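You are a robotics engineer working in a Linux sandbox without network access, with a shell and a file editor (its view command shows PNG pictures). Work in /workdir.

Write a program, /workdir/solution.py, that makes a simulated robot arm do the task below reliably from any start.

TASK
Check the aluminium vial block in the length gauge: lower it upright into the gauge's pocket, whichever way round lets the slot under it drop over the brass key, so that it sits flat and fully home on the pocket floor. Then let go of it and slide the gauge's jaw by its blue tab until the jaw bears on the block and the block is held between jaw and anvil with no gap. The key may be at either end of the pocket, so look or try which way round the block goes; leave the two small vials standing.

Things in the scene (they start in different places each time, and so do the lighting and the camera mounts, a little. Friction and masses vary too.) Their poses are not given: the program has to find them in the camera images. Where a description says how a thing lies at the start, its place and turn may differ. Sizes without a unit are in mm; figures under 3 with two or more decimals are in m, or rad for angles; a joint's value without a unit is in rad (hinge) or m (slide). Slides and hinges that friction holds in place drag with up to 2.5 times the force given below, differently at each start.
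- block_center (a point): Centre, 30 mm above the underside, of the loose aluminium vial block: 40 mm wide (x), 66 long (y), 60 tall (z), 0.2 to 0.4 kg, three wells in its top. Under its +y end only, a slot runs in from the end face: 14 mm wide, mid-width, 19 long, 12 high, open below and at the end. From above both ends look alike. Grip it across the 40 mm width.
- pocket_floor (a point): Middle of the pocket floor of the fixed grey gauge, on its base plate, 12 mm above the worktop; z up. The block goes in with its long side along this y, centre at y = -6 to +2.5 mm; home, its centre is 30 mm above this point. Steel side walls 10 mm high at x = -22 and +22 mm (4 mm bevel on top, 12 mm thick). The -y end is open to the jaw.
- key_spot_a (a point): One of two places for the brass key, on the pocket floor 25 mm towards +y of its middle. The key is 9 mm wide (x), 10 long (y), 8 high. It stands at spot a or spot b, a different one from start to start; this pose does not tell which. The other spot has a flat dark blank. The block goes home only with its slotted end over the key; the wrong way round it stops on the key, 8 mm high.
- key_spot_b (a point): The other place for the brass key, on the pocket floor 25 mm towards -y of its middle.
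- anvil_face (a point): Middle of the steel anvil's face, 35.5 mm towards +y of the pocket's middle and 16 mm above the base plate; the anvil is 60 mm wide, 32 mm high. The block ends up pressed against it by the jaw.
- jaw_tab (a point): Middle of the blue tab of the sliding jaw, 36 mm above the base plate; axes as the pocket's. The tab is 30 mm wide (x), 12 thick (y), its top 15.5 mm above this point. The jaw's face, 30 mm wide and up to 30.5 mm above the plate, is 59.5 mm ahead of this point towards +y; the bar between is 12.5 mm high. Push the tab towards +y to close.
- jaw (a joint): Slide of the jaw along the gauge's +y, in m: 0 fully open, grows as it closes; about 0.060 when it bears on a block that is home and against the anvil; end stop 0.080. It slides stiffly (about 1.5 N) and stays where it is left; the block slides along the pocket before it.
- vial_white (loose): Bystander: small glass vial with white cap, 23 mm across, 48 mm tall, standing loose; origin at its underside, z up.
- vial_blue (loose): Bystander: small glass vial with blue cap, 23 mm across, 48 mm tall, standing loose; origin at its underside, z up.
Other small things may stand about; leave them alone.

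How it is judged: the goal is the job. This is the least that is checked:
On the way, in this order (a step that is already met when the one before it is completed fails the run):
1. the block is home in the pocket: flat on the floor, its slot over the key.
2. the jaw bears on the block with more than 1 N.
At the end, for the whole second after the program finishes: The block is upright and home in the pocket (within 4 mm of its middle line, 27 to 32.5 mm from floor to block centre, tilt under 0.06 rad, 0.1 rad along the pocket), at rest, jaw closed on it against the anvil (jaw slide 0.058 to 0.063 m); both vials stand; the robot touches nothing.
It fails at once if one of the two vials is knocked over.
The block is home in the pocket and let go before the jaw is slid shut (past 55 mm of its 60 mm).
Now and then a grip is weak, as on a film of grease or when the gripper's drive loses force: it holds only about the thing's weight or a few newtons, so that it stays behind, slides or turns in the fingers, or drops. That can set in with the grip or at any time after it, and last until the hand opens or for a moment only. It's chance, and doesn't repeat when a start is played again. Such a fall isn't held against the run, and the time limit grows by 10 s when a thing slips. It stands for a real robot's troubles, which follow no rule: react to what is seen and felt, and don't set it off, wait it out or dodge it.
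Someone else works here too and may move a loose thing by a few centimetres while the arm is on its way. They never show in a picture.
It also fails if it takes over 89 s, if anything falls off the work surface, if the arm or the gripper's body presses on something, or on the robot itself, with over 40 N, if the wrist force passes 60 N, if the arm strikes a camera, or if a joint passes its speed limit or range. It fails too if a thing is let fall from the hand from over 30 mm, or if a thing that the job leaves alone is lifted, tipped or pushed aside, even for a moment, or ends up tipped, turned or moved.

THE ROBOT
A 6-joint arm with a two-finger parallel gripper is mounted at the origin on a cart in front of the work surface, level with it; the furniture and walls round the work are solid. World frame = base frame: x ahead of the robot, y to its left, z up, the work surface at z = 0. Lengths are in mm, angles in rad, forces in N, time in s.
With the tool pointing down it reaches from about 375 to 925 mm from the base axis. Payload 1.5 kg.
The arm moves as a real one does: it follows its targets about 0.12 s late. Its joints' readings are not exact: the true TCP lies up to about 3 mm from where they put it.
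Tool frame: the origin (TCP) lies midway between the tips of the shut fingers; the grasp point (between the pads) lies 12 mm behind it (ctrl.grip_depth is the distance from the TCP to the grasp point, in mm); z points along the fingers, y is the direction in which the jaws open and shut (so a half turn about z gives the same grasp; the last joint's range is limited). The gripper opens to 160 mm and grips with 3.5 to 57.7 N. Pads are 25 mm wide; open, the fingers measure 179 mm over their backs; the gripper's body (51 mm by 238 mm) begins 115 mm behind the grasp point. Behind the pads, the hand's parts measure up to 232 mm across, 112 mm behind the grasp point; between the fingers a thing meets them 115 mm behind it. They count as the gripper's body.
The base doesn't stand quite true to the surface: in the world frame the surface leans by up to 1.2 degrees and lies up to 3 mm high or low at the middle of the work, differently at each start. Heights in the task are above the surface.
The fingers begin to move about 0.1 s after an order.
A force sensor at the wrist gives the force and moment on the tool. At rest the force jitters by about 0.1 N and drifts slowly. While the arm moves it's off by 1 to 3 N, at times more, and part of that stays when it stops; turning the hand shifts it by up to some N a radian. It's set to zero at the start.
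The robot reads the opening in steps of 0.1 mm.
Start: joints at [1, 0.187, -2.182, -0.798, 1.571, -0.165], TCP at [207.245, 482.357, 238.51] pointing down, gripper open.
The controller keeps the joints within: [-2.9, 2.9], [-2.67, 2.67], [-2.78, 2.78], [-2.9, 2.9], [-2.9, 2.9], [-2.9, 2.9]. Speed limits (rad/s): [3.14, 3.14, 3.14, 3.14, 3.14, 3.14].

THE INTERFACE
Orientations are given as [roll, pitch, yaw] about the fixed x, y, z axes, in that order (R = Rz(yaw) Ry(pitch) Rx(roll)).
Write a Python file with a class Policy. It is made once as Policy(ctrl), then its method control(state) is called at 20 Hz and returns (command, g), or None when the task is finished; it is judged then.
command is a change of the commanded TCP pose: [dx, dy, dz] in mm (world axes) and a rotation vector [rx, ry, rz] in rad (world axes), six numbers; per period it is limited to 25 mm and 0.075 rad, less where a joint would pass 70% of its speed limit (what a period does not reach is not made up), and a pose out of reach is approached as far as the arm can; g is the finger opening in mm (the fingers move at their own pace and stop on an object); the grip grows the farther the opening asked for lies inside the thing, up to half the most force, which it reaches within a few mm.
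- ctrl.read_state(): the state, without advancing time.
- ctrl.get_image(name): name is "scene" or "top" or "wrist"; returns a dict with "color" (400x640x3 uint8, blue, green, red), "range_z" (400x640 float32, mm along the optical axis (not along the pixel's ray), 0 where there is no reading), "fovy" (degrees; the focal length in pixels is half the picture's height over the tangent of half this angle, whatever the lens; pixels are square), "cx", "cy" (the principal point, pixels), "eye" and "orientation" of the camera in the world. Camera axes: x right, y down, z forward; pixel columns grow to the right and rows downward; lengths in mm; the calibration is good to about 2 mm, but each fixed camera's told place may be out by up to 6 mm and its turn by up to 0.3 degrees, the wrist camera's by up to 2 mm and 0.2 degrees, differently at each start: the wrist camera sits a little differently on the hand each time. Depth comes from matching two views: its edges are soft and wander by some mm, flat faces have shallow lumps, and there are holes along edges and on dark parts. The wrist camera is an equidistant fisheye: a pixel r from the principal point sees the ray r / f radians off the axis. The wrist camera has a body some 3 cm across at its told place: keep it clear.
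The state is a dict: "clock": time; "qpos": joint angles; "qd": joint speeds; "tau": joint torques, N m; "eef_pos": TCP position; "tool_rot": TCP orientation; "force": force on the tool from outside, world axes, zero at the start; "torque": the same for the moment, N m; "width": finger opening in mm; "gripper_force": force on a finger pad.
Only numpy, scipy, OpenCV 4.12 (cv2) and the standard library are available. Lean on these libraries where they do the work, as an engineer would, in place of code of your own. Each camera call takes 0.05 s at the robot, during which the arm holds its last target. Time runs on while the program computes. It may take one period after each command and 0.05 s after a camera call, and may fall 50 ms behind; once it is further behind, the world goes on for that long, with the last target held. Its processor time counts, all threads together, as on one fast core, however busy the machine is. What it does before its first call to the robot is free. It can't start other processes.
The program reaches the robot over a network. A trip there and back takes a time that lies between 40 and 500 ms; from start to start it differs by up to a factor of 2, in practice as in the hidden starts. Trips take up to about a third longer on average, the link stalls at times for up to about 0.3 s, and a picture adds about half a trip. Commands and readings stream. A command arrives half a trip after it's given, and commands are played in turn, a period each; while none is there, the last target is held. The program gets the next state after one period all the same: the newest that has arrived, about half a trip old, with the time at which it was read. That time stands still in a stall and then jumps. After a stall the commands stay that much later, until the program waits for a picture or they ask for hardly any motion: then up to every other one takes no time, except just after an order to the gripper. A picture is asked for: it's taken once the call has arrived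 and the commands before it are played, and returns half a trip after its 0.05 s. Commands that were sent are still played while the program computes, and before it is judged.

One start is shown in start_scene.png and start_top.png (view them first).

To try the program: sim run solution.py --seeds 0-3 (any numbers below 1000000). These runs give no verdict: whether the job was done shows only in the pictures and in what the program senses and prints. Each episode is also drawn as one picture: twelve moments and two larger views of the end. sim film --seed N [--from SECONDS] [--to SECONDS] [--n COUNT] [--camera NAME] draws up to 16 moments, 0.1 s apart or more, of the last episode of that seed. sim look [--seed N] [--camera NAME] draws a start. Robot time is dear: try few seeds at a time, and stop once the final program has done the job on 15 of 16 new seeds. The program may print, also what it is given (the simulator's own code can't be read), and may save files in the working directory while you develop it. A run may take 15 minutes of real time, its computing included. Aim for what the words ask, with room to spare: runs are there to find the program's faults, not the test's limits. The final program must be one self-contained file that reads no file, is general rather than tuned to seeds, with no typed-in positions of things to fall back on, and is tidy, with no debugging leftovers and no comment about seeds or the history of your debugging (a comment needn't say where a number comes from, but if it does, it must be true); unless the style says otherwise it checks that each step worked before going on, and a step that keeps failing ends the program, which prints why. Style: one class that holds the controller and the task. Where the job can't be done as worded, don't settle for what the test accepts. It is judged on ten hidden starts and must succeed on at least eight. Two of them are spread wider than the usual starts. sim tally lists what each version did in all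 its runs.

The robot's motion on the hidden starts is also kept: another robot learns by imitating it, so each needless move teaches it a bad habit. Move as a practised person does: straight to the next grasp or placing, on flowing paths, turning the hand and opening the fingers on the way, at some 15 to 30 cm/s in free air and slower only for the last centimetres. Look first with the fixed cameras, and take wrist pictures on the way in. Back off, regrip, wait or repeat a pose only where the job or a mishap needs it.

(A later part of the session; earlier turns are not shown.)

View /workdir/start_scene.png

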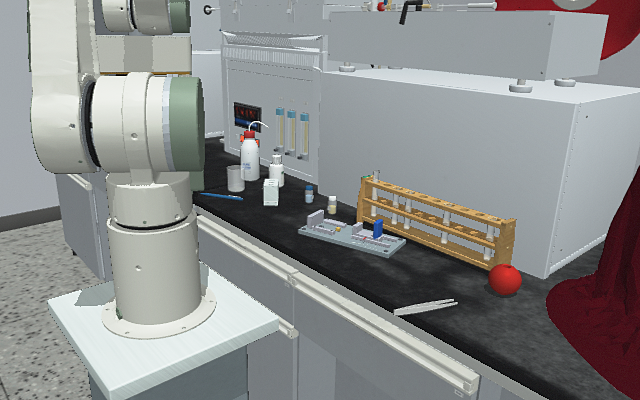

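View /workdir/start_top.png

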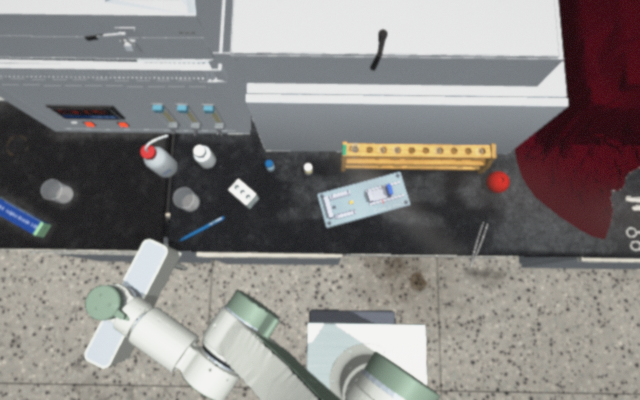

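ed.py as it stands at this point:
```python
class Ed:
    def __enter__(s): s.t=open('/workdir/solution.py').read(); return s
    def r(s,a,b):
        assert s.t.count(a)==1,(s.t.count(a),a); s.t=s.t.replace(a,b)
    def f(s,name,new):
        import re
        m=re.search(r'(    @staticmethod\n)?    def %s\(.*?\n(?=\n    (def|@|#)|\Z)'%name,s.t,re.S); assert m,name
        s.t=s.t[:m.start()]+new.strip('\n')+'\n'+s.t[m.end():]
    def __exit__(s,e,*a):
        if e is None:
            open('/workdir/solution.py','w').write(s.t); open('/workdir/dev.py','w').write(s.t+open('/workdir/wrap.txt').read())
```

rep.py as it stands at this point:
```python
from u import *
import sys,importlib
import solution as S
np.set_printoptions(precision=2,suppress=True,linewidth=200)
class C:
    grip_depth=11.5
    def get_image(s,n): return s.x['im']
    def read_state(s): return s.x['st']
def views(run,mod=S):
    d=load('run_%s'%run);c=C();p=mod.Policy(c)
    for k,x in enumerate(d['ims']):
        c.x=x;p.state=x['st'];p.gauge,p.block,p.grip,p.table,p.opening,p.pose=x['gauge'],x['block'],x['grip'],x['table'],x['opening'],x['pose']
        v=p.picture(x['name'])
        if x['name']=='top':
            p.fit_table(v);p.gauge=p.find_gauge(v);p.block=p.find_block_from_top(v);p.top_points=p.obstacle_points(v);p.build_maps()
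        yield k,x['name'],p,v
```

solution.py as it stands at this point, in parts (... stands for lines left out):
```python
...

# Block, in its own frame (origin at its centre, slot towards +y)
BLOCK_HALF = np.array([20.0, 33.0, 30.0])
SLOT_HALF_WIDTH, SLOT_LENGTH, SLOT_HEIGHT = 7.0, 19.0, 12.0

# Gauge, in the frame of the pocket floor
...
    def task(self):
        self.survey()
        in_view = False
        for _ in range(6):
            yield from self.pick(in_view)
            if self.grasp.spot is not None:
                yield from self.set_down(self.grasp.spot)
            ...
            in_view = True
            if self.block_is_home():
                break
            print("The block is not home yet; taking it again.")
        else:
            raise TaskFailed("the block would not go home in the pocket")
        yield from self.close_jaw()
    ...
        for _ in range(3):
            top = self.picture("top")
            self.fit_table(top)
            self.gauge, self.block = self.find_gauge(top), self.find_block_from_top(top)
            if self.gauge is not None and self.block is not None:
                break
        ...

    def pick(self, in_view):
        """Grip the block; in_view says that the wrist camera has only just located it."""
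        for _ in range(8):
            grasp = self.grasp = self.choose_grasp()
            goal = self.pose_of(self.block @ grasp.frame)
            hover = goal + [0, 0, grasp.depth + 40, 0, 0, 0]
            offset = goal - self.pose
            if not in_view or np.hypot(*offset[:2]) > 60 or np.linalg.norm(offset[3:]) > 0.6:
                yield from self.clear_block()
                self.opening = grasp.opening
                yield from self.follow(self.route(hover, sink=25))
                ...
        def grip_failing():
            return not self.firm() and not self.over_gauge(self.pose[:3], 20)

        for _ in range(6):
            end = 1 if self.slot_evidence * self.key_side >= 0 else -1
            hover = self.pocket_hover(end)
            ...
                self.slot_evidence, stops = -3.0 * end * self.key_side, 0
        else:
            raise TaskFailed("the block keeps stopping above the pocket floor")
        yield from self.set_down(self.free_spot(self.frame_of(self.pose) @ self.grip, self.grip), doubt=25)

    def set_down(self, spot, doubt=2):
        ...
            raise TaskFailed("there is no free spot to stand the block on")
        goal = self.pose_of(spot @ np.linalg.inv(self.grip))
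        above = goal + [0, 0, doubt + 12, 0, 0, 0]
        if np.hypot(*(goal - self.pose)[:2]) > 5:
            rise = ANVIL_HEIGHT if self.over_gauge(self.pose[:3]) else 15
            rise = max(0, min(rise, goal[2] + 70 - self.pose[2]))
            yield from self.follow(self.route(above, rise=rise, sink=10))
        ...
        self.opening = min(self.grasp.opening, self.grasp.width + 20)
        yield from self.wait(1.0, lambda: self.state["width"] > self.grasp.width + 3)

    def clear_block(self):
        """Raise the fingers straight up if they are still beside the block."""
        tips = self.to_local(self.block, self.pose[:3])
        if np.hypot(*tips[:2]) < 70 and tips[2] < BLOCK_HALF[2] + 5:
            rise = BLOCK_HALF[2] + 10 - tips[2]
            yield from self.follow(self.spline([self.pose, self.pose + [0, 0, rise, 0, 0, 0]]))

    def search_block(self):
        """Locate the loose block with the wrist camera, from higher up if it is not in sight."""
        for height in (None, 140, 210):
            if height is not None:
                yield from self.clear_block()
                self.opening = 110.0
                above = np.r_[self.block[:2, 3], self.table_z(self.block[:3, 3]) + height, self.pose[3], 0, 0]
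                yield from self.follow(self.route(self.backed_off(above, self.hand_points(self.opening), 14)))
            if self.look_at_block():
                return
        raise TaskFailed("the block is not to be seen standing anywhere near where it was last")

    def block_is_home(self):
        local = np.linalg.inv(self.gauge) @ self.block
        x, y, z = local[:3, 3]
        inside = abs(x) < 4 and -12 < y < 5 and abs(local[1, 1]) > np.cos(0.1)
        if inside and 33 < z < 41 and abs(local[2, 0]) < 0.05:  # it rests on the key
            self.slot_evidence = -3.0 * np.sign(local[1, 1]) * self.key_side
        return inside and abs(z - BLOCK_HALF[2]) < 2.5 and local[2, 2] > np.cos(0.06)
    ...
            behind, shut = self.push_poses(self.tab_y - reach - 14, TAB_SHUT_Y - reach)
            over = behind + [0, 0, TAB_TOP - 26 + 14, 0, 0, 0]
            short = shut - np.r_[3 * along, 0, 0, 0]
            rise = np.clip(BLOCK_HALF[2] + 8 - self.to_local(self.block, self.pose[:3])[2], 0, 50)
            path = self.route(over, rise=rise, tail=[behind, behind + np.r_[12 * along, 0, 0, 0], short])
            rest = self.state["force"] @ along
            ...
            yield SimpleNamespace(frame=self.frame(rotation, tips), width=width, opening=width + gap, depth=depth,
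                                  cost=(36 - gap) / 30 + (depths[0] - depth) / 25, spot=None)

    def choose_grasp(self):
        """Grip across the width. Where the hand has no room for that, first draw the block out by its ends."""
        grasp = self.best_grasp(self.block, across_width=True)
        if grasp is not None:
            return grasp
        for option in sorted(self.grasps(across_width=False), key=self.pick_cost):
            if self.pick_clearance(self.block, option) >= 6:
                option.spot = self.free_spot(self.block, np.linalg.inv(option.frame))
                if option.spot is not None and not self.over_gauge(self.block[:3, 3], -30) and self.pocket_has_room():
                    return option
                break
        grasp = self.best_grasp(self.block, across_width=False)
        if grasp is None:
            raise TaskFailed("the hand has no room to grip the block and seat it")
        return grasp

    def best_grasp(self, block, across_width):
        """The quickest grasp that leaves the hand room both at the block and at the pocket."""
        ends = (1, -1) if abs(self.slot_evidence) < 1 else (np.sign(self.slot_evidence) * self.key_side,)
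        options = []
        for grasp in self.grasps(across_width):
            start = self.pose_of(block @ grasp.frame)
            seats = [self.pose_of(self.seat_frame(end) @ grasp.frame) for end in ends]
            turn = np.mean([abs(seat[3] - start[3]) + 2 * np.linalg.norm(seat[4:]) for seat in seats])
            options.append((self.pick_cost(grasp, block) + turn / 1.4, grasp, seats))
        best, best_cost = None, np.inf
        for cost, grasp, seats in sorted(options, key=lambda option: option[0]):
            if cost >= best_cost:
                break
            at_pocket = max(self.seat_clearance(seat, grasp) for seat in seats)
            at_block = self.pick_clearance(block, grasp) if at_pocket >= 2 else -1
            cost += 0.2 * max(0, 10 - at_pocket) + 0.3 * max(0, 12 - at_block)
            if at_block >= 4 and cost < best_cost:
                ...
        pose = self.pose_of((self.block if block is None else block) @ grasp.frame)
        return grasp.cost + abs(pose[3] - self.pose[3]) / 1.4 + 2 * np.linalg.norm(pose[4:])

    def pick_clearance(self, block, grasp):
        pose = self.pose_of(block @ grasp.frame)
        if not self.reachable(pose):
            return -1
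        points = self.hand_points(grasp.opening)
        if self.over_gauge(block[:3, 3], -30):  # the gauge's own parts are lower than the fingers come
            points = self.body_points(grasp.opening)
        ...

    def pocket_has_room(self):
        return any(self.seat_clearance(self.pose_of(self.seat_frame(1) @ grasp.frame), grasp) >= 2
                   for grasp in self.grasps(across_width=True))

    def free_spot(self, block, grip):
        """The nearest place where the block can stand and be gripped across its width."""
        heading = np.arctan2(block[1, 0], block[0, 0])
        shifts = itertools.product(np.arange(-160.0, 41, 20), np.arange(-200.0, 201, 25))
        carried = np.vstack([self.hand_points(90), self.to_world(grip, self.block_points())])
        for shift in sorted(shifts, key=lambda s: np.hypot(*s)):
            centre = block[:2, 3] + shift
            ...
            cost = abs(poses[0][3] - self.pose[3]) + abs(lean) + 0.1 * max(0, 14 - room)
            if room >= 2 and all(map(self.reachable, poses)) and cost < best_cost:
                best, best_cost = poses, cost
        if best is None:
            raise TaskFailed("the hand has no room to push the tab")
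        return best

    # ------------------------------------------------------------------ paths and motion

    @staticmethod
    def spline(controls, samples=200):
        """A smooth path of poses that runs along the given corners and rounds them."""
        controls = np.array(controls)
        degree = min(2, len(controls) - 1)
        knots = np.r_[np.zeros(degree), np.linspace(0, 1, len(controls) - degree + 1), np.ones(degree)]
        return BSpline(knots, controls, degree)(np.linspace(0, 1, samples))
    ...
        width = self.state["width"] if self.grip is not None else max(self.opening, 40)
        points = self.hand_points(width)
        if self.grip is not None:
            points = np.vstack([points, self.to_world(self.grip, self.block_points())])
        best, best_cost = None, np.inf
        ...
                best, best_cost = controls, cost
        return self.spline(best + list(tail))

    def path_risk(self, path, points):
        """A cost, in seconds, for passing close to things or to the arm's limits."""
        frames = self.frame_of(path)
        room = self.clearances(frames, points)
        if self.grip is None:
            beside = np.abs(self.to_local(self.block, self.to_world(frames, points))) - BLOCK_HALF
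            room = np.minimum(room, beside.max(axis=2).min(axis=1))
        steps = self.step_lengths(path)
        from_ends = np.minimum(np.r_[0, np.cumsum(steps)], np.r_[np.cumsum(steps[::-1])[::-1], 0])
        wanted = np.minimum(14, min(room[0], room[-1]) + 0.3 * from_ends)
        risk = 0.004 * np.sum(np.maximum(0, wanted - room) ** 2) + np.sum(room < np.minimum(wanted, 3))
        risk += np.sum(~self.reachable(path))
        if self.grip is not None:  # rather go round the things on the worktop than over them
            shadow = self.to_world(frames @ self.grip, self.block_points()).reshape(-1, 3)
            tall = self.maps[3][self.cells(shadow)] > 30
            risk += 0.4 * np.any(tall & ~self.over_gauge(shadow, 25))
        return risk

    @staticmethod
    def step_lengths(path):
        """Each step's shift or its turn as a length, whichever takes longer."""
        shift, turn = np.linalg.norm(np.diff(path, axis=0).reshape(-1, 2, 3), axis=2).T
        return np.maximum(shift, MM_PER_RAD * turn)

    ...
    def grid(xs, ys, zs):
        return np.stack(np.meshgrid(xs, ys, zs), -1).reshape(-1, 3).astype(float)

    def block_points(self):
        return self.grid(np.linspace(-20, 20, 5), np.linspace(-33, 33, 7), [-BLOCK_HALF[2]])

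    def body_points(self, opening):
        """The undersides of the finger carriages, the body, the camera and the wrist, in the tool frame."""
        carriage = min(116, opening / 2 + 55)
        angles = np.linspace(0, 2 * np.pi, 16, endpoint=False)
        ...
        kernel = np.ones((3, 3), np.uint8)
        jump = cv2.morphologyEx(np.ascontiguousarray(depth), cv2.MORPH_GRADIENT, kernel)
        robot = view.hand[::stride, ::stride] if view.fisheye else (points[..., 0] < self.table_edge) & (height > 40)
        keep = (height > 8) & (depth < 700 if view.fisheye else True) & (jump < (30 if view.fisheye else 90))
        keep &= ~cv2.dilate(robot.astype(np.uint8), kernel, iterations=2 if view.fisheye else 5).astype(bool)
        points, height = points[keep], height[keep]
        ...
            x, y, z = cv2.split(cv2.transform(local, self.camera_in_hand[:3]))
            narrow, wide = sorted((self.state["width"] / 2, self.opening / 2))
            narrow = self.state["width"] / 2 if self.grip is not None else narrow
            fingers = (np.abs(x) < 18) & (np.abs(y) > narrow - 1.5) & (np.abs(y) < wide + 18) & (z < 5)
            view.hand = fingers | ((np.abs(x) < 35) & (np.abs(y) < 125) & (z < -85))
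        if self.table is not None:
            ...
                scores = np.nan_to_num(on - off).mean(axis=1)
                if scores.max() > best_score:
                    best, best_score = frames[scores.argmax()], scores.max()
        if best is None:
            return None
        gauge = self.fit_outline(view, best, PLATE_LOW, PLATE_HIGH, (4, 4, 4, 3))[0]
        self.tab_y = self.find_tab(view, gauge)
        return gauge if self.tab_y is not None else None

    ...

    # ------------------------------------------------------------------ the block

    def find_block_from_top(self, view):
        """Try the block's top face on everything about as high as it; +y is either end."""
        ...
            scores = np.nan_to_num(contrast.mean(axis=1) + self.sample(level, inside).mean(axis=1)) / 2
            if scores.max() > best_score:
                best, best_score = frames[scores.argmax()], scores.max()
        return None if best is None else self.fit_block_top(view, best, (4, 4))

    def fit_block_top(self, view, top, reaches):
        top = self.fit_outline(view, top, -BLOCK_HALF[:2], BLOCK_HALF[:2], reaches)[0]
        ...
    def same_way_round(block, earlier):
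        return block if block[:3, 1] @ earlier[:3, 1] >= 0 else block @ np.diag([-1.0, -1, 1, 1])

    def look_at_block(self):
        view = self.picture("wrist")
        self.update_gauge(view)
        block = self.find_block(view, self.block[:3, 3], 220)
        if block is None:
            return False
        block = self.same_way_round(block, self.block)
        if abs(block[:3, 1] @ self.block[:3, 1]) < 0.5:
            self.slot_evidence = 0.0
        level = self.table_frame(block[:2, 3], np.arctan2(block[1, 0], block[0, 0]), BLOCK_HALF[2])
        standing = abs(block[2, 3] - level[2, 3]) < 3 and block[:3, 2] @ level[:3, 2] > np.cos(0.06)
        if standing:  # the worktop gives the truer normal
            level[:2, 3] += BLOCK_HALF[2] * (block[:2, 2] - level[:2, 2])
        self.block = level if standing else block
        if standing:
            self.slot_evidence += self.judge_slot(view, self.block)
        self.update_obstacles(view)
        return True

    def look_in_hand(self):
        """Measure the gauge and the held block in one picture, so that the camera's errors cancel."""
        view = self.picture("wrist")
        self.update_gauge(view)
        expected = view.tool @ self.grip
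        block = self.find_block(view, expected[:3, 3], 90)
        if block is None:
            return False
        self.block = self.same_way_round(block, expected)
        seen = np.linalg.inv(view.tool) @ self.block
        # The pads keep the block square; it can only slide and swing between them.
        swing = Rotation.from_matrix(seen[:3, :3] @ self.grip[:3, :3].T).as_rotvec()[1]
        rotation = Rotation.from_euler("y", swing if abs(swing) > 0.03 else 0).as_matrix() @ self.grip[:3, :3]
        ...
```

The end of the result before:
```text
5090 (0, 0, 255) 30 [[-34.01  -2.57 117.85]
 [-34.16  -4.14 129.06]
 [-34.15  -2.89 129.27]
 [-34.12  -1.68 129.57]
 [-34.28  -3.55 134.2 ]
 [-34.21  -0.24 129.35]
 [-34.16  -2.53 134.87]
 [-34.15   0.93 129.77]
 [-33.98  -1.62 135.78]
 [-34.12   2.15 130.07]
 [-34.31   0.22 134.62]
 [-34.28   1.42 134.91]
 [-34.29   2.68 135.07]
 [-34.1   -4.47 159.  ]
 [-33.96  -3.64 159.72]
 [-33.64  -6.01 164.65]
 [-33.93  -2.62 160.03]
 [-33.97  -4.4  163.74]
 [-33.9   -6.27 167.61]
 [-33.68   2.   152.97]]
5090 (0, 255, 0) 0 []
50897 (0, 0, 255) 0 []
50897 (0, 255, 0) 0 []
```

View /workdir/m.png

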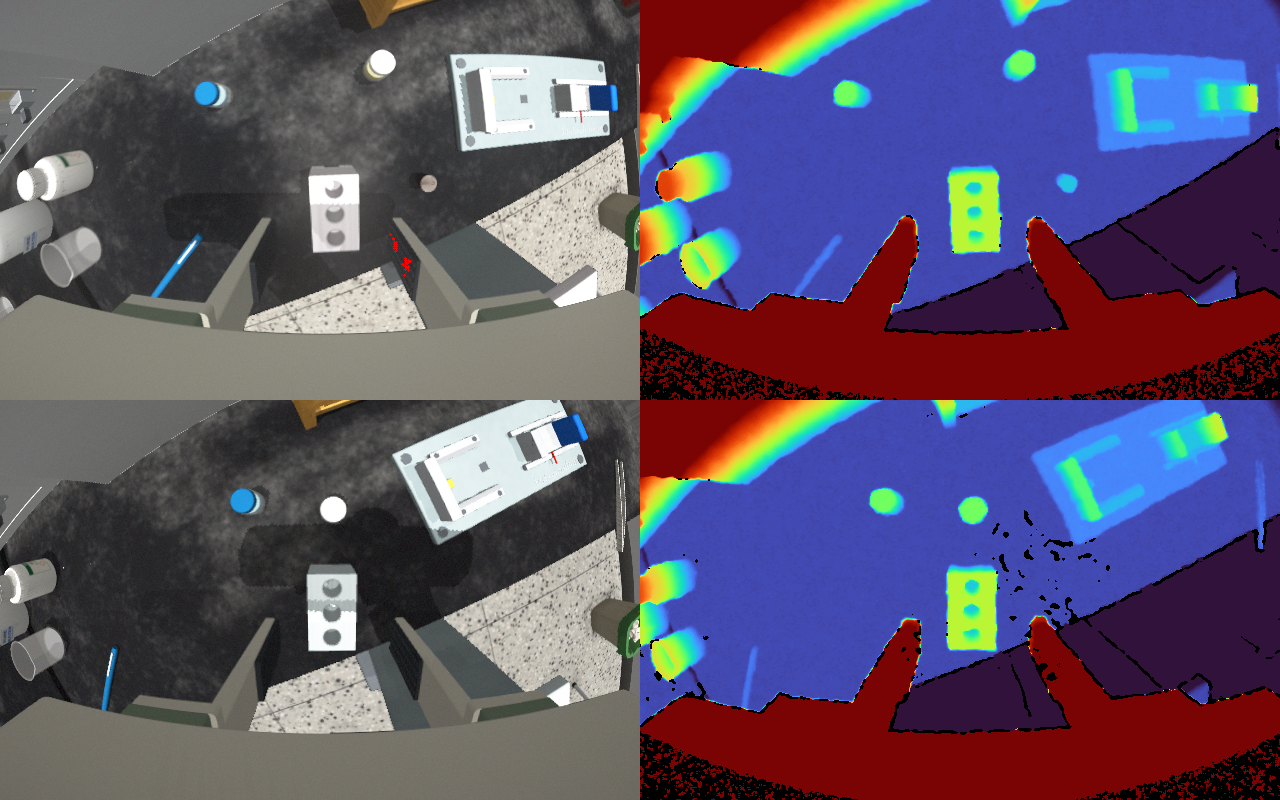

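```bash
cd /workdir; python3 - <<'E'
from ed import Ed
with Ed() as e:
    e.r("(np.abs(x) < 18) & (np.abs(y) > narrow - 1.5) & (np.abs(y) < wide + 18) & (z < 5)","(np.abs(x) < 22) & (np.abs(y) > narrow - 7) & (np.abs(y) < wide + 22) & (z < 8)")
    e.r("keep = (height > 8) & (depth < 700 if view.fisheye else True) & (jump < (30 if view.fisheye else 90))","keep = (height > 4) & (depth < 700) & (jump < 30) if view.fisheye else (height > 8) & (jump < 90)")
    e.r("SLOT_HALF_WIDTH, SLOT_LENGTH","X, Y, Z = np.eye(3)\nWELL_PITCH = 20.5\nSLOT_HALF_WIDTH, SLOT_LENGTH")
    e.r("        for _ in range(6):\n            yield from self.pick","        for _ in range(8):\n            yield from self.pick")
    e.r('''            print("The block is not home yet; taking it again.")\n''','')
    e.r("self.free_spot(self.frame_of(self.pose) @ self.grip, self.grip), doubt=25)","self.free_spot(held, self.grip, self.up_face(held)), doubt=25)")
    e.r("        yield from self.set_down(self.free_spot(held","        held = self.frame_of(self.pose) @ self.grip\n        yield from self.set_down(self.free_spot(held")
    e.r('''        if np.hypot(*(goal - self.pose)[:2]) > 5:
''','''        if np.hypot(*(goal - self.pose)[:2]) > 5 or np.linalg.norm((goal - self.pose)[3:]) > 0.15:
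''')
    e.f("clear_block",'''
    def clear_block(self):
        """Raise the fingers straight up if they are still beside the block."""
        rise = self.block_top() + 12 - self.pose[2]
        if np.hypot(*(self.pose[:2] - self.block[:2, 3])) < 70 and rise > 5:
            yield from self.follow(self.spline([self.pose, self.pose + [0, 0, rise, 0, 0, 0]]))

    def block_top(self):
        return self.block[2, 3] + np.abs(self.block[2, :3]) @ BLOCK_HALF
''')
    e.r("np.clip(BLOCK_HALF[2] + 8 - self.to_local(self.block, self.pose[:3])[2], 0, 50)","max(self.block_top() + 8 - self.pose[2], 0)")
    e.r("the block is not to be seen standing anywhere near where it was last","the block is not to be seen anywhere near where it was last")
    e.r("if inside and 33 < z < 41 and abs(local[2, 0]) < 0.05:","if inside and 33 < z < 41 and abs(local[2, 0]) < 0.05 and local[2, 2] > 0.9:")
    e.f("grasps",'''
    @staticmethod
    def up_face(block):
        """The outward normal, in the block's frame, of the face that is most nearly on top."""
        axis = np.argmax(np.abs(block[2, :3]))
        return np.eye(3)[axis] * np.sign(block[2, axis])

    def grasps(self, across, side, depths, leans=(0, 0.25, -0.25, 0.5, -0.5)):
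        """Grasps that close along one of the block's axes and come from the given side.

        Each has the frame of the TCP in the block and a cost for being cramped or shallow.
        """
        width, reach = 2 * np.abs(across) @ BLOCK_HALF, np.abs(side) @ BLOCK_HALF
        for sign, lean, depth, gap in itertools.product((1, -1), leans, depths, (36, 24, 14)):
            if lean and depth > 40 and side[2] == 1:  # a leaning finger's corner would reach the pocket's wall
                continue
            z = -side * np.cos(lean) + np.cross(across, side) * np.sin(lean)
            rotation = np.column_stack([np.cross(sign * across, z), sign * across, z])
            tips = side * (reach - depth) + self.ctrl.grip_depth * (z + side)
            yield SimpleNamespace(frame=self.frame(rotation, tips), width=width, opening=width + gap, depth=depth,
                                  cost=(36 - gap) / 30 + (depths[0] - depth) / 25, spot=None)

    def width_grasps(self):
        return self.grasps(X, Z, (41, 33, 24))

    def end_grasps(self):
        return self.grasps(Y, Z, (23,))

    def tipping_grasps(self, up, new_up):
        """Grasps over the edge between two faces, with which the block can be given a quarter turn."""
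        side = (up + new_up) / np.sqrt(2)
        return self.grasps(np.cross(up, new_up), side, (np.abs(side) @ BLOCK_HALF + 3,), (0, 0.15, -0.15))
''')
    e.f("choose_grasp",'''
    def choose_grasp(self):
        """Grip across the width for the pocket; if that cannot be done, first move the block so that it can."""
        up = self.up_face(self.block)
        if up[2] == 1:
            grasp = self.best_grasp(self.width_grasps())
            if grasp is None and self.pocket_has_room():
                grasp = self.plan_move(self.end_grasps(), Z, self.width_grasps())
            grasp = grasp or self.best_grasp(self.end_grasps())
        else:
            new_up = Z if up[2] == 0 else Y
            grasp = self.plan_move(self.tipping_grasps(up, new_up), new_up, self.width_grasps() if up[2] == 0 else None)
            flat = [option for axis in (X, Y, Z) if axis @ up == 0 for option in self.grasps(axis, up, (25,))]
            grasp = grasp or self.plan_move(flat, up, self.tipping_grasps(up, new_up))
        if grasp is None:
            raise TaskFailed("the hand has no room to grip the block and seat it")
        return grasp

    def plan_move(self, grasps, up, next_grasps):
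        """A grasp and a spot to put the block, with that face up, so that one of the next grasps is open."""
        next_grasps = next_grasps and [grasp for grasp in next_grasps if grasp.cost == 0]
        options = [(self.pick_cost(grasp), self.pick_clearance(self.block, grasp), grasp) for grasp in grasps]
        options = [(cost + 0.3 * max(0, 12 - room), grasp) for cost, room, grasp in options if room >= 4]
        for _, grasp in sorted(options, key=lambda option: option[0])[:6]:
            grasp.spot = self.free_spot(self.block, np.linalg.inv(grasp.frame), up, next_grasps)
            if grasp.spot is not None:
                return grasp
        return None
''')
    e.r("def best_grasp(self, block, across_width):","def best_grasp(self, grasps):")
    e.r("for grasp in self.grasps(across_width):\n            start = self.pose_of(block @","for grasp in grasps:\n            start = self.pose_of(self.block @")
    e.r("self.pick_cost(grasp, block) + turn","self.pick_cost(grasp) + turn")
    e.r("at_block = self.pick_clearance(block, grasp)","at_block = self.pick_clearance(self.block, grasp)")
    e.f("pick_cost",'''
    def pick_cost(self, grasp):
        pose = self.pose_of(self.block @ grasp.frame)
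        return grasp.cost + np.linalg.norm((pose - self.pose)[3:]) / 1.4 + 2 * np.linalg.norm(pose[4:])
''')
    e.f("pick_clearance",'''
    def pick_clearance(self, block, grasp):
        pose = self.pose_of(block @ grasp.frame)
        return self.clearance(pose, self.hand_points(grasp.opening)) if self.reachable(pose) else -1
''')
    e.r("for grasp in self.grasps(across_width=True))","for grasp in self.width_grasps())")
    e.f("free_spot",'''
    def free_spot(self, block, grip, up, next_grasps=None):
        """The nearest free place to put the held block with that face up; the block's frame there, or None."""
        level = Rotation.align_vectors([Z], [block[:3, :3] @ up])[0].as_matrix() @ block[:3, :3]
        moves = self.grid(np.arange(-160, 61, 20), np.arange(-200, 301, 25), np.arange(-3, 5) * np.pi / 4)
        moves = moves[np.argsort(np.hypot(moves[:, 0], moves[:, 1]) + 80 * np.abs(moves[:, 2]), kind="stable")]
        centres = block[:3, 3] + moves * [1, 1, 0]
        centres[:, 2] = self.table_z(centres) + np.abs(up) @ BLOCK_HALF
        turns = self.table_frame(centres[0], 0, 0)[:3, :3] @ Rotation.from_euler("z", moves[:, 2:]).as_matrix()
        spots = self.frame(turns @ level, centres)
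        spots = spots[(centres[:, 0] > self.table_edge + 55) & ~self.over_gauge(centres, 45)]
        width = 2 * np.abs(grip[1, :3]) @ BLOCK_HALF
        carried = np.vstack([self.hand_points(width + 20), self.to_world(grip, self.block_points())])
        for batch in np.array_split(spots, len(spots) // 60 + 1):
            for spot in batch[self.clearances(batch @ np.linalg.inv(grip), carried) >= 12]:
                if self.reachable(self.pose_of(spot @ np.linalg.inv(grip))) and (
                        not next_grasps or any(self.pick_clearance(spot, grasp) >= 12 for grasp in next_grasps)):
                    return spot
        return None
''')
    e.r("next_grasps = next_grasps and [grasp for grasp in next_grasps if grasp.cost == 0]","next_grasps = [grasp for grasp in next_grasps if grasp.cost == 0]")
    e.r("self.width_grasps() if up[2] == 0 else None)","self.width_grasps() if up[2] == 0 else [])")
    e.r("up, next_grasps=None):","up, next_grasps=()):")
    e.f("block_points",'''
    def block_points(self):
        points = self.grid(np.linspace(-1, 1, 4), np.linspace(-1, 1, 6), np.linspace(-1, 1, 5))
        return points[np.abs(points).max(axis=1) == 1] * BLOCK_HALF
''')
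    e.f("path_risk",'''
    def path_risk(self, path, points):
        """A cost, in seconds, for passing close to things or to the arm's limits."""
        frames = self.frame_of(path)
        room, risk = self.clearances(frames, points), np.sum(~self.reachable(path))
        if self.grip is None:
            beside = np.abs(self.to_local(self.block, self.to_world(frames, points))) - BLOCK_HALF
            room = np.minimum(room, beside.max(axis=2).min(axis=1))
        else:
            load = self.to_world(frames @ self.grip, self.block_points())
            room = np.minimum(room, (load[..., 2] - self.table_z(load)).min(axis=1))
            tall = self.maps[3][self.cells(load)] > 30  # rather go round things than over them
            risk += 0.4 * np.any(tall & ~self.over_gauge(load, 25))
        travelled = np.r_[0, np.cumsum(self.step_lengths(path))]
        wanted = np.minimum(room[0] + 0.3 * travelled, room[-1] + 0.3 * (travelled[-1] - travelled)).clip(max=14)
        return risk + 0.004 * np.sum(np.maximum(0, wanted - room) ** 2) + np.sum(room < np.minimum(wanted, 3) - 1)
''')
    e.r('''        return None if best is None else self.fit_block_top(view, best, (4, 4))
''','''        if best is None:
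            return None
        top = self.fit_outline(view, best, -BLOCK_HALF[:2], BLOCK_HALF[:2], (4, 4))[0]
        return top @ self.frame(np.eye(3), -BLOCK_HALF[2] * Z)
''')
    e.f("fit_block_top",'''
    def flat_faces(self, view, near, radius):
        """Bright rectangles that face more or less upwards: (frame with y along the long side, sides)."""
        saturation = cv2.cvtColor(view.color, cv2.COLOR_BGR2HSV)[..., 1]
        plain = (view.gray > 55) & (saturation < 70) & ~view.hand
        smooth = cv2.morphologyEx(view.depth, cv2.MORPH_GRADIENT, np.ones((3, 3), np.uint8)) < 5
        mask = plain & smooth & (view.height > 32) & (view.height < 260)
        mask &= np.hypot(view.points[..., 0] - near[0], view.points[..., 1] - near[1]) < radius
        labels, _ = ndimage.label(mask)
        for label, window in enumerate(ndimage.find_objects(labels), 1):
            points = view.points[window][labels[window] == label].astype(float)
            area = len(points) * (np.linalg.norm(points[0] - view.frame[:3, 3]) / view.focal) ** 2
            origin, normal = self.top_plane(points) if 300 < area < 12000 else (None, None)
            if normal is None:
                continue
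            window = tuple(slice(max(0, part.start - 60), part.stop + 60) for part in window)
            parts, _ = ndimage.label(plain[window] & (np.abs((view.points[window] - origin) @ normal) < 2.5))
            votes = np.bincount(parts[labels[window] == label], minlength=2)
            face = np.zeros_like(mask)
            face[window] = ndimage.binary_opening(ndimage.binary_fill_holes(parts == 1 + votes[1:].argmax()))
            if face.sum() < 50:
                continue
            lean = Rotation.align_vectors([normal], [Z])[0].as_matrix()
            spots = ((self.on_plane(view, face, origin, normal) - origin) @ lean)[:, :2].astype(np.float32)
            centre, size, angle = cv2.minAreaRect(spots)
            if cv2.contourArea(cv2.convexHull(spots)) > 0.83 * size[0] * size[1]:
                turn = Rotation.from_euler("z", angle + (90 if size[0] > size[1] else 0), degrees=True).as_matrix()
                yield self.frame(lean @ turn, origin + lean @ np.r_[centre, 0]), np.sort(size)
''')
    e.f("find_block",'''
    def find_block(self, view, earlier, radius):
        """The block in a wrist picture, with any face up; turned like the earlier frame as far as that is open."""
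        best, best_error = None, 12.0
        for face, size in self.flat_faces(view, earlier[:3, 3], radius):
            for short, long in ((X, Y), (X, Z), (Z, Y)):
                axes = np.array([short, long, np.cross(short, long)])
                half = np.abs(axes) @ BLOCK_HALF
                error = np.abs(size - 2 * half[:2] + 1).sum()
                if error > 16:
                    continue
                fitted = self.fit_outline(view, face, -half[:2], half[:2], (3.5, 2))[0]
                block = fitted @ self.frame(axes, -half[2] * Z)
                if axes[2, 2]:  # only the wells tell the top from an end for sure
                    error += {True: -6, None: 0, False: 2}[self.sees_wells(view, block)]
                if error < best_error:
                    best, best_error = block, error
        if best is None:
            return None
        options = [best @ np.diag([a, b, a * b, 1.0]) for a in (1, -1) for b in (1, -1)]
        wells = self.sees_wells(view, best)
        if wells is not None:
            options = [block for block in options if (self.to_local(block, view.frame[:3, 3])[2] > 0) == wells]
        return max(options, key=lambda block: np.sum(block[:3, :3] * earlier[:3, :3]))

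    def sees_wells(self, view, block):
        """Whether the block's top or bottom, whichever faces the camera, has wells; None if it cannot be told."""
        eye = self.to_local(block, view.frame[:3, 3])
        if abs(eye[2]) - BLOCK_HALF[2] < 0.25 * np.linalg.norm(eye):
            return None
        gaps = []
        for xs in ([-3, 0, 3], [-13, 13]):
            probes = self.to_world(block, self.grid(xs, WELL_PITCH * np.arange(-1, 2), [np.sign(eye[2]) * BLOCK_HALF[2]]))
            depth = self.sample(np.where(view.depth > 0, view.depth, np.nan), self.project(view, probes))
            gap = depth - self.to_local(view.frame, probes)[:, 2]
            gaps.append(gap[gap > -8])
        if min(map(len, gaps)) < 3 or abs(np.median(gaps[1])) > 6:
            return None
        return bool(np.median(gaps[0]) - np.median(gaps[1]) > 2.5)
''')
    e.r('''    @staticmethod
    def same_way_round(block, earlier):
        return block if block[:3, 1] @ earlier[:3, 1] >= 0 else block @ np.diag([-1.0, -1, 1, 1])

''','')
    e.f("look_at_block",'''
    def look_at_block(self):
        view = self.picture("wrist")
        self.update_gauge(view)
        block = self.find_block(view, self.block, 220)
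        if block is None:
            return False
        if block[:3, 1] @ self.block[:3, 1] < 0.5:  # it has turned too far to know its ends apart
            self.slot_evidence = 0.0
        self.block = block
        level = self.table_frame(block[:2, 3], np.arctan2(block[1, 0], block[0, 0]), BLOCK_HALF[2])
        if abs(block[2, 3] - level[2, 3]) < 3 and block[:3, 2] @ level[:3, 2] > np.cos(0.06):
            level[:2, 3] += BLOCK_HALF[2] * (block[:2, 2] - level[:2, 2])
            self.block = level  # it stands on the worktop, which gives the truer normal
            self.slot_evidence += self.judge_slot(view, self.block)
        self.update_obstacles(view)
        return True
''')
    e.r('''        block = self.find_block(view, expected[:3, 3], 90)
        if block is None:
            return False
        self.block = self.same_way_round(block, expected)
        seen = np.linalg.inv(view.tool) @ self.block
''','''        block = self.find_block(view, expected, 90)
        if block is None:
            return False
        self.block, seen = block, np.linalg.inv(view.tool) @ block
        if abs(seen[1, 3]) > 8 or seen[1, :3] @ self.grip[1, :3] < 0.97:
            return False
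''')
    e.r("        expected = view.tool @ self.grip\n        block = self.find_block(view, expected, 90)","        block = self.find_block(view, view.tool @ self.grip, 90)")
    w=open('wrap.txt').read().replace("; s.P('tab',r); return r","; (s.pose[2]>90 and s.opening==70) and s.P('tab',r); return r").replace("'yaw %.3f tilt","'up',s.up_face(s.block),'yaw %.3f tilt")
    open('wrap.txt','w').write(w)
E
cat > t8.py <<'E'
from rep import *
import glob,types,time
src=open('solution.py').read().replace("        return bool(np.median(gaps[0])","        self.wd=round(np.median(gaps[0]) - np.median(gaps[1]),1)\n        return bool(np.median(gaps[0])")
M=types.ModuleType('m');exec(src,M.__dict__)
for f in sorted(glob.glob('data/run_*')):
    r=f[9:-4]
    for k,n,p,v in views(r,M):
        if n=='wrist' and k>2 and not (p.opening==70):
            p.tab_y=-140;p.gauge_is_sure=True;p.update_gauge(v);e=p.block if p.grip is None else v.tool@p.grip;p.wd=None
            R=90 if p.grip is not None else 220
            t=time.process_time();b=p.find_block(v,e,R);t=time.process_time()-t
            print(r,k,'H' if p.grip is not None else ' ','%.2f'%t,[s.round(1).tolist() for _,s in p.flat_faces(v,e[:3,3],R) if s[0]>25],p.wd,*(() if b is None else (p.up_face(b),b[:3,3]-e[:3,3],round(b[2,3]-p.table_z(b[:3,3]),1))))
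E
python3 t8.py
```

```text
0 3   0.03 [[39.1, 66.9]] 22.3 [0. 0. 1.] [-1.24  2.8  -5.75] 29.8
0 4   0.03 [[40.2, 66.2]] 21.0 [0. 0. 1.] [  4.47  41.5  -50.34] 29.8
0 5 H 0.03 [[39.6, 66.8]] 16.2 [0. 0. 1.] [-0.2   0.53 -0.48] 87.1
0 6   0.03 [[37.9, 168.4], [40.5, 66.7]] 15.8 [0. 0. 1.] [ 1.66 -0.37  0.01] 41.8
15007 3   0.02 [[40.1, 65.8]] 23.2 [0. 0. 1.] [-3.86  2.46  2.77] 30.0
15007 4 H 0.02 [[39.6, 67.1]] 16.5 [0. 0. 1.] [ 0.99  0.89 -0.16] 85.0
15007 5   0.03 [[40.4, 66.5]] 15.3 [0. 0. 1.] [ 1.   -0.13 -0.01] 41.9
29505 3   0.02 [[38.8, 66.5]] 34.0 [0. 0. 1.] [-3.34 -2.54 -1.64] 29.9
29505 4 H 0.02 [[39.9, 66.1]] 33.6 [0. 0. 1.] [-1.84 -0.12 -0.26] 82.4
29505 5   0.03 [[40.1, 66.0]] 33.4 [0. 0. 1.] [0.96 0.14 0.02] 41.9
35591 3   0.04 [[26.8, 41.9], [40.2, 66.1]] 20.3 [0. 0. 1.] [-2.76 -2.05  0.93] 29.6
35591 4 H 0.02 [[39.2, 66.1]] 15.8 [0. 0. 1.] [ 0.64 -0.24 -0.66] 87.3
35591 5   0.04 [[39.7, 66.3]] 15.4 [0. 0. 1.] [ 0.64 -0.04  0.03] 41.6
3725 3   0.05 [[39.9, 65.6]] 21.0 [0. 0. 1.] [-21.92 -27.15  -4.69] 29.9
3725 4 H 0.03 [[38.9, 66.7]] 16.0 [0. 0. 1.] [ 0.76 -0.02 -0.02] 84.8
3725 5 H 0.02 [[39.6, 67.1]] 16.8 [0. 0. 1.] [-0.03 -0.13  0.04] 91.7
3725 6   0.03 [[40.3, 66.9]] 16.5 [0. 0. 1.] [ 0.75 -0.3  -0.07] 41.9
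38497 3   0.02 [[40.4, 68.4]] 10.7 [0. 0. 1.] [-27.91 -11.59  -2.04] 29.9
38497 4 H 0.03 [[38.8, 69.4]] 8.6 [0. 0. 1.] [-0.7   1.03 -0.41] 88.8
38497 5   0.05 [[40.3, 68.4]] 8.1 [0. 0. 1.] [ 0.72  0.21 -0.01] 41.9
43369 3   0.07 [[40.4, 66.2]] 25.8 [0. 0. 1.] [ 4.5   1.93 -0.56] 30.0
43369 4 H 0.03 [[39.7, 66.8]] 16.4 [0. 0. 1.] [-0.34  0.52  0.53] 88.2
43369 5   0.03 [[40.1, 66.7]] 15.0 [0. 0. 1.] [ 0.27 -0.04 -0.02] 42.0
49322 3   0.03 [[39.5, 67.1]] 31.5 [0. 0. 1.] [ 8.84 16.23 -0.11] 29.8
49322 4 H 0.02 [[38.9, 66.6]] 15.5 [0. 0. 1.] [-0.85 -1.09 -0.6 ] 85.7
49322 5   0.03 [[39.7, 66.5]] 15.5 [0. 0. 1.] [0.77 0.04 0.  ] 41.7
50897 3   0.06 [[39.5, 66.6]] 23.2 [0. 0. 1.] [-0.05  3.95 -0.04] 29.7
50897 4   0.02 [] None
50897 5   0.02 [[40.0, 66.5]] 12.0 [0. 0. 1.] [-19.41 106.68 -73.2 ] 29.5
50897 6   0.02 [[39.5, 65.5]] 24.0 [0. 0. 1.] [ 0.5   0.25 -0.37] 29.7
50897 7 H 0.02 [[39.3, 66.8]] 15.2 [0. 0. 1.] [ 0.04  0.67 -0.78] 85.9
50897 8   0.03 [[40.1, 67.0]] 16.6 [0. 0. 1.] [ 0.8  -0.13  0.02] 41.6
5090 3   0.03 [[40.5, 65.9]] 26.8 [0. 0. 1.] [ 0.48 -0.2  -0.36] 29.8
5090 4   0.03 [[40.4, 65.2]] 28.3 [0. 0. 1.] [ 0.97 -3.22 -0.27] 29.8
5090 5   0.04 [[39.8, 65.0]] 24.0 [0. 0. 1.] [-1.23  3.86 -0.13] 29.8
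51531 3   0.05 [[40.8, 66.9]] 24.4 [0. 0. 1.] [-0.71 -5.55 -1.44] 30.1
51531 4 H 0.03 [[42.2, 60.8]] -0.1 [0. 1. 0.] [  3.71  69.83 -43.69] 44.1
51531 5   0.03 [[59.6, 66.2]] None [1. 0. 0.] [ 20.86  25.03 -27.41] 20.1
51531 6   0.03 [[60.8, 65.5]] None [1. 0. 0.] [ 21.12  24.96 -27.99] 20.1
51531 7   0.03 [[60.1, 66.5]] None [1. 0. 0.] [ 21.    25.33 -28.56] 20.1
52998 3   0.06 [[40.6, 65.0]] 19.3 [0. 0. 1.] [20.24 19.21 -0.84] 30.0
52998 4   0.05 [[29.6, 53.4], [43.0, 65.9]] 11.9 [0. 0. 1.] [-0.    0.23 -0.14] 30.0
52998 5   0.05 [[40.2, 66.9]] 20.8 [0. 0. 1.] [-1.75 -0.78 -0.54] 29.9
52998 6 H 0.03 [[39.1, 67.5]] 14.4 [0. 0. 1.] [-0.35  0.25 -0.02] 87.1
52998 7   0.05 [[39.7, 66.6]] 14.9 [0. 0. 1.] [1.41 0.11 0.03] 42.0
61274 3   0.05 [[40.7, 65.8]] 30.6 [0. 0. 1.] [19.69  2.85 -1.16] 29.7
61274 4 H 0.04 [[39.1, 59.8]] 0.3 [0. 1. 0.] [  0.27 -19.   -37.36] 52.1
61274 5   0.04 [[40.0, 60.7]] -0.3 [-0. -1. -0.] [ 5.57  9.17 -4.09] 50.1
61274 6   0.04 [[40.6, 61.0]] 0.1 [0. 1. 0.] [-7.25  4.95 -4.09] 49.4
61274 7   0.05 [[39.7, 59.9]] 0.1 [0. 1. 0.] [-0.39 -5.26 -2.13] 49.4
61274 8 H 0.02 [[39.2, 61.2]] 0.3 [0. 1. 0.] [-0.46  2.83 -3.6 ] 81.5
61274 9 H 0.03 [[39.6, 60.9]] -0.1 [0. 1. 0.] [ 0.38  2.83 -2.15] 52.6
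61274 10 H 0.03 [[39.5, 60.7]] -0.1 [0. 1. 0.] [ 0.71  2.1  -3.05] 85.0
61274 11 H 0.04 [[39.1, 61.6]] 0.1 [0. 1. 0.] [ 0.25  2.2  -2.3 ] 52.2
61274 12 H 0.03 [[39.3, 61.6]] 0.0 [0. 1. 0.] [ 0.08  1.99 -3.08] 83.9
61274 13 H 0.03 [[39.4, 60.1]] 0.1 [0. 1. 0.] [ 0.34  3.   -2.91] 52.1
```

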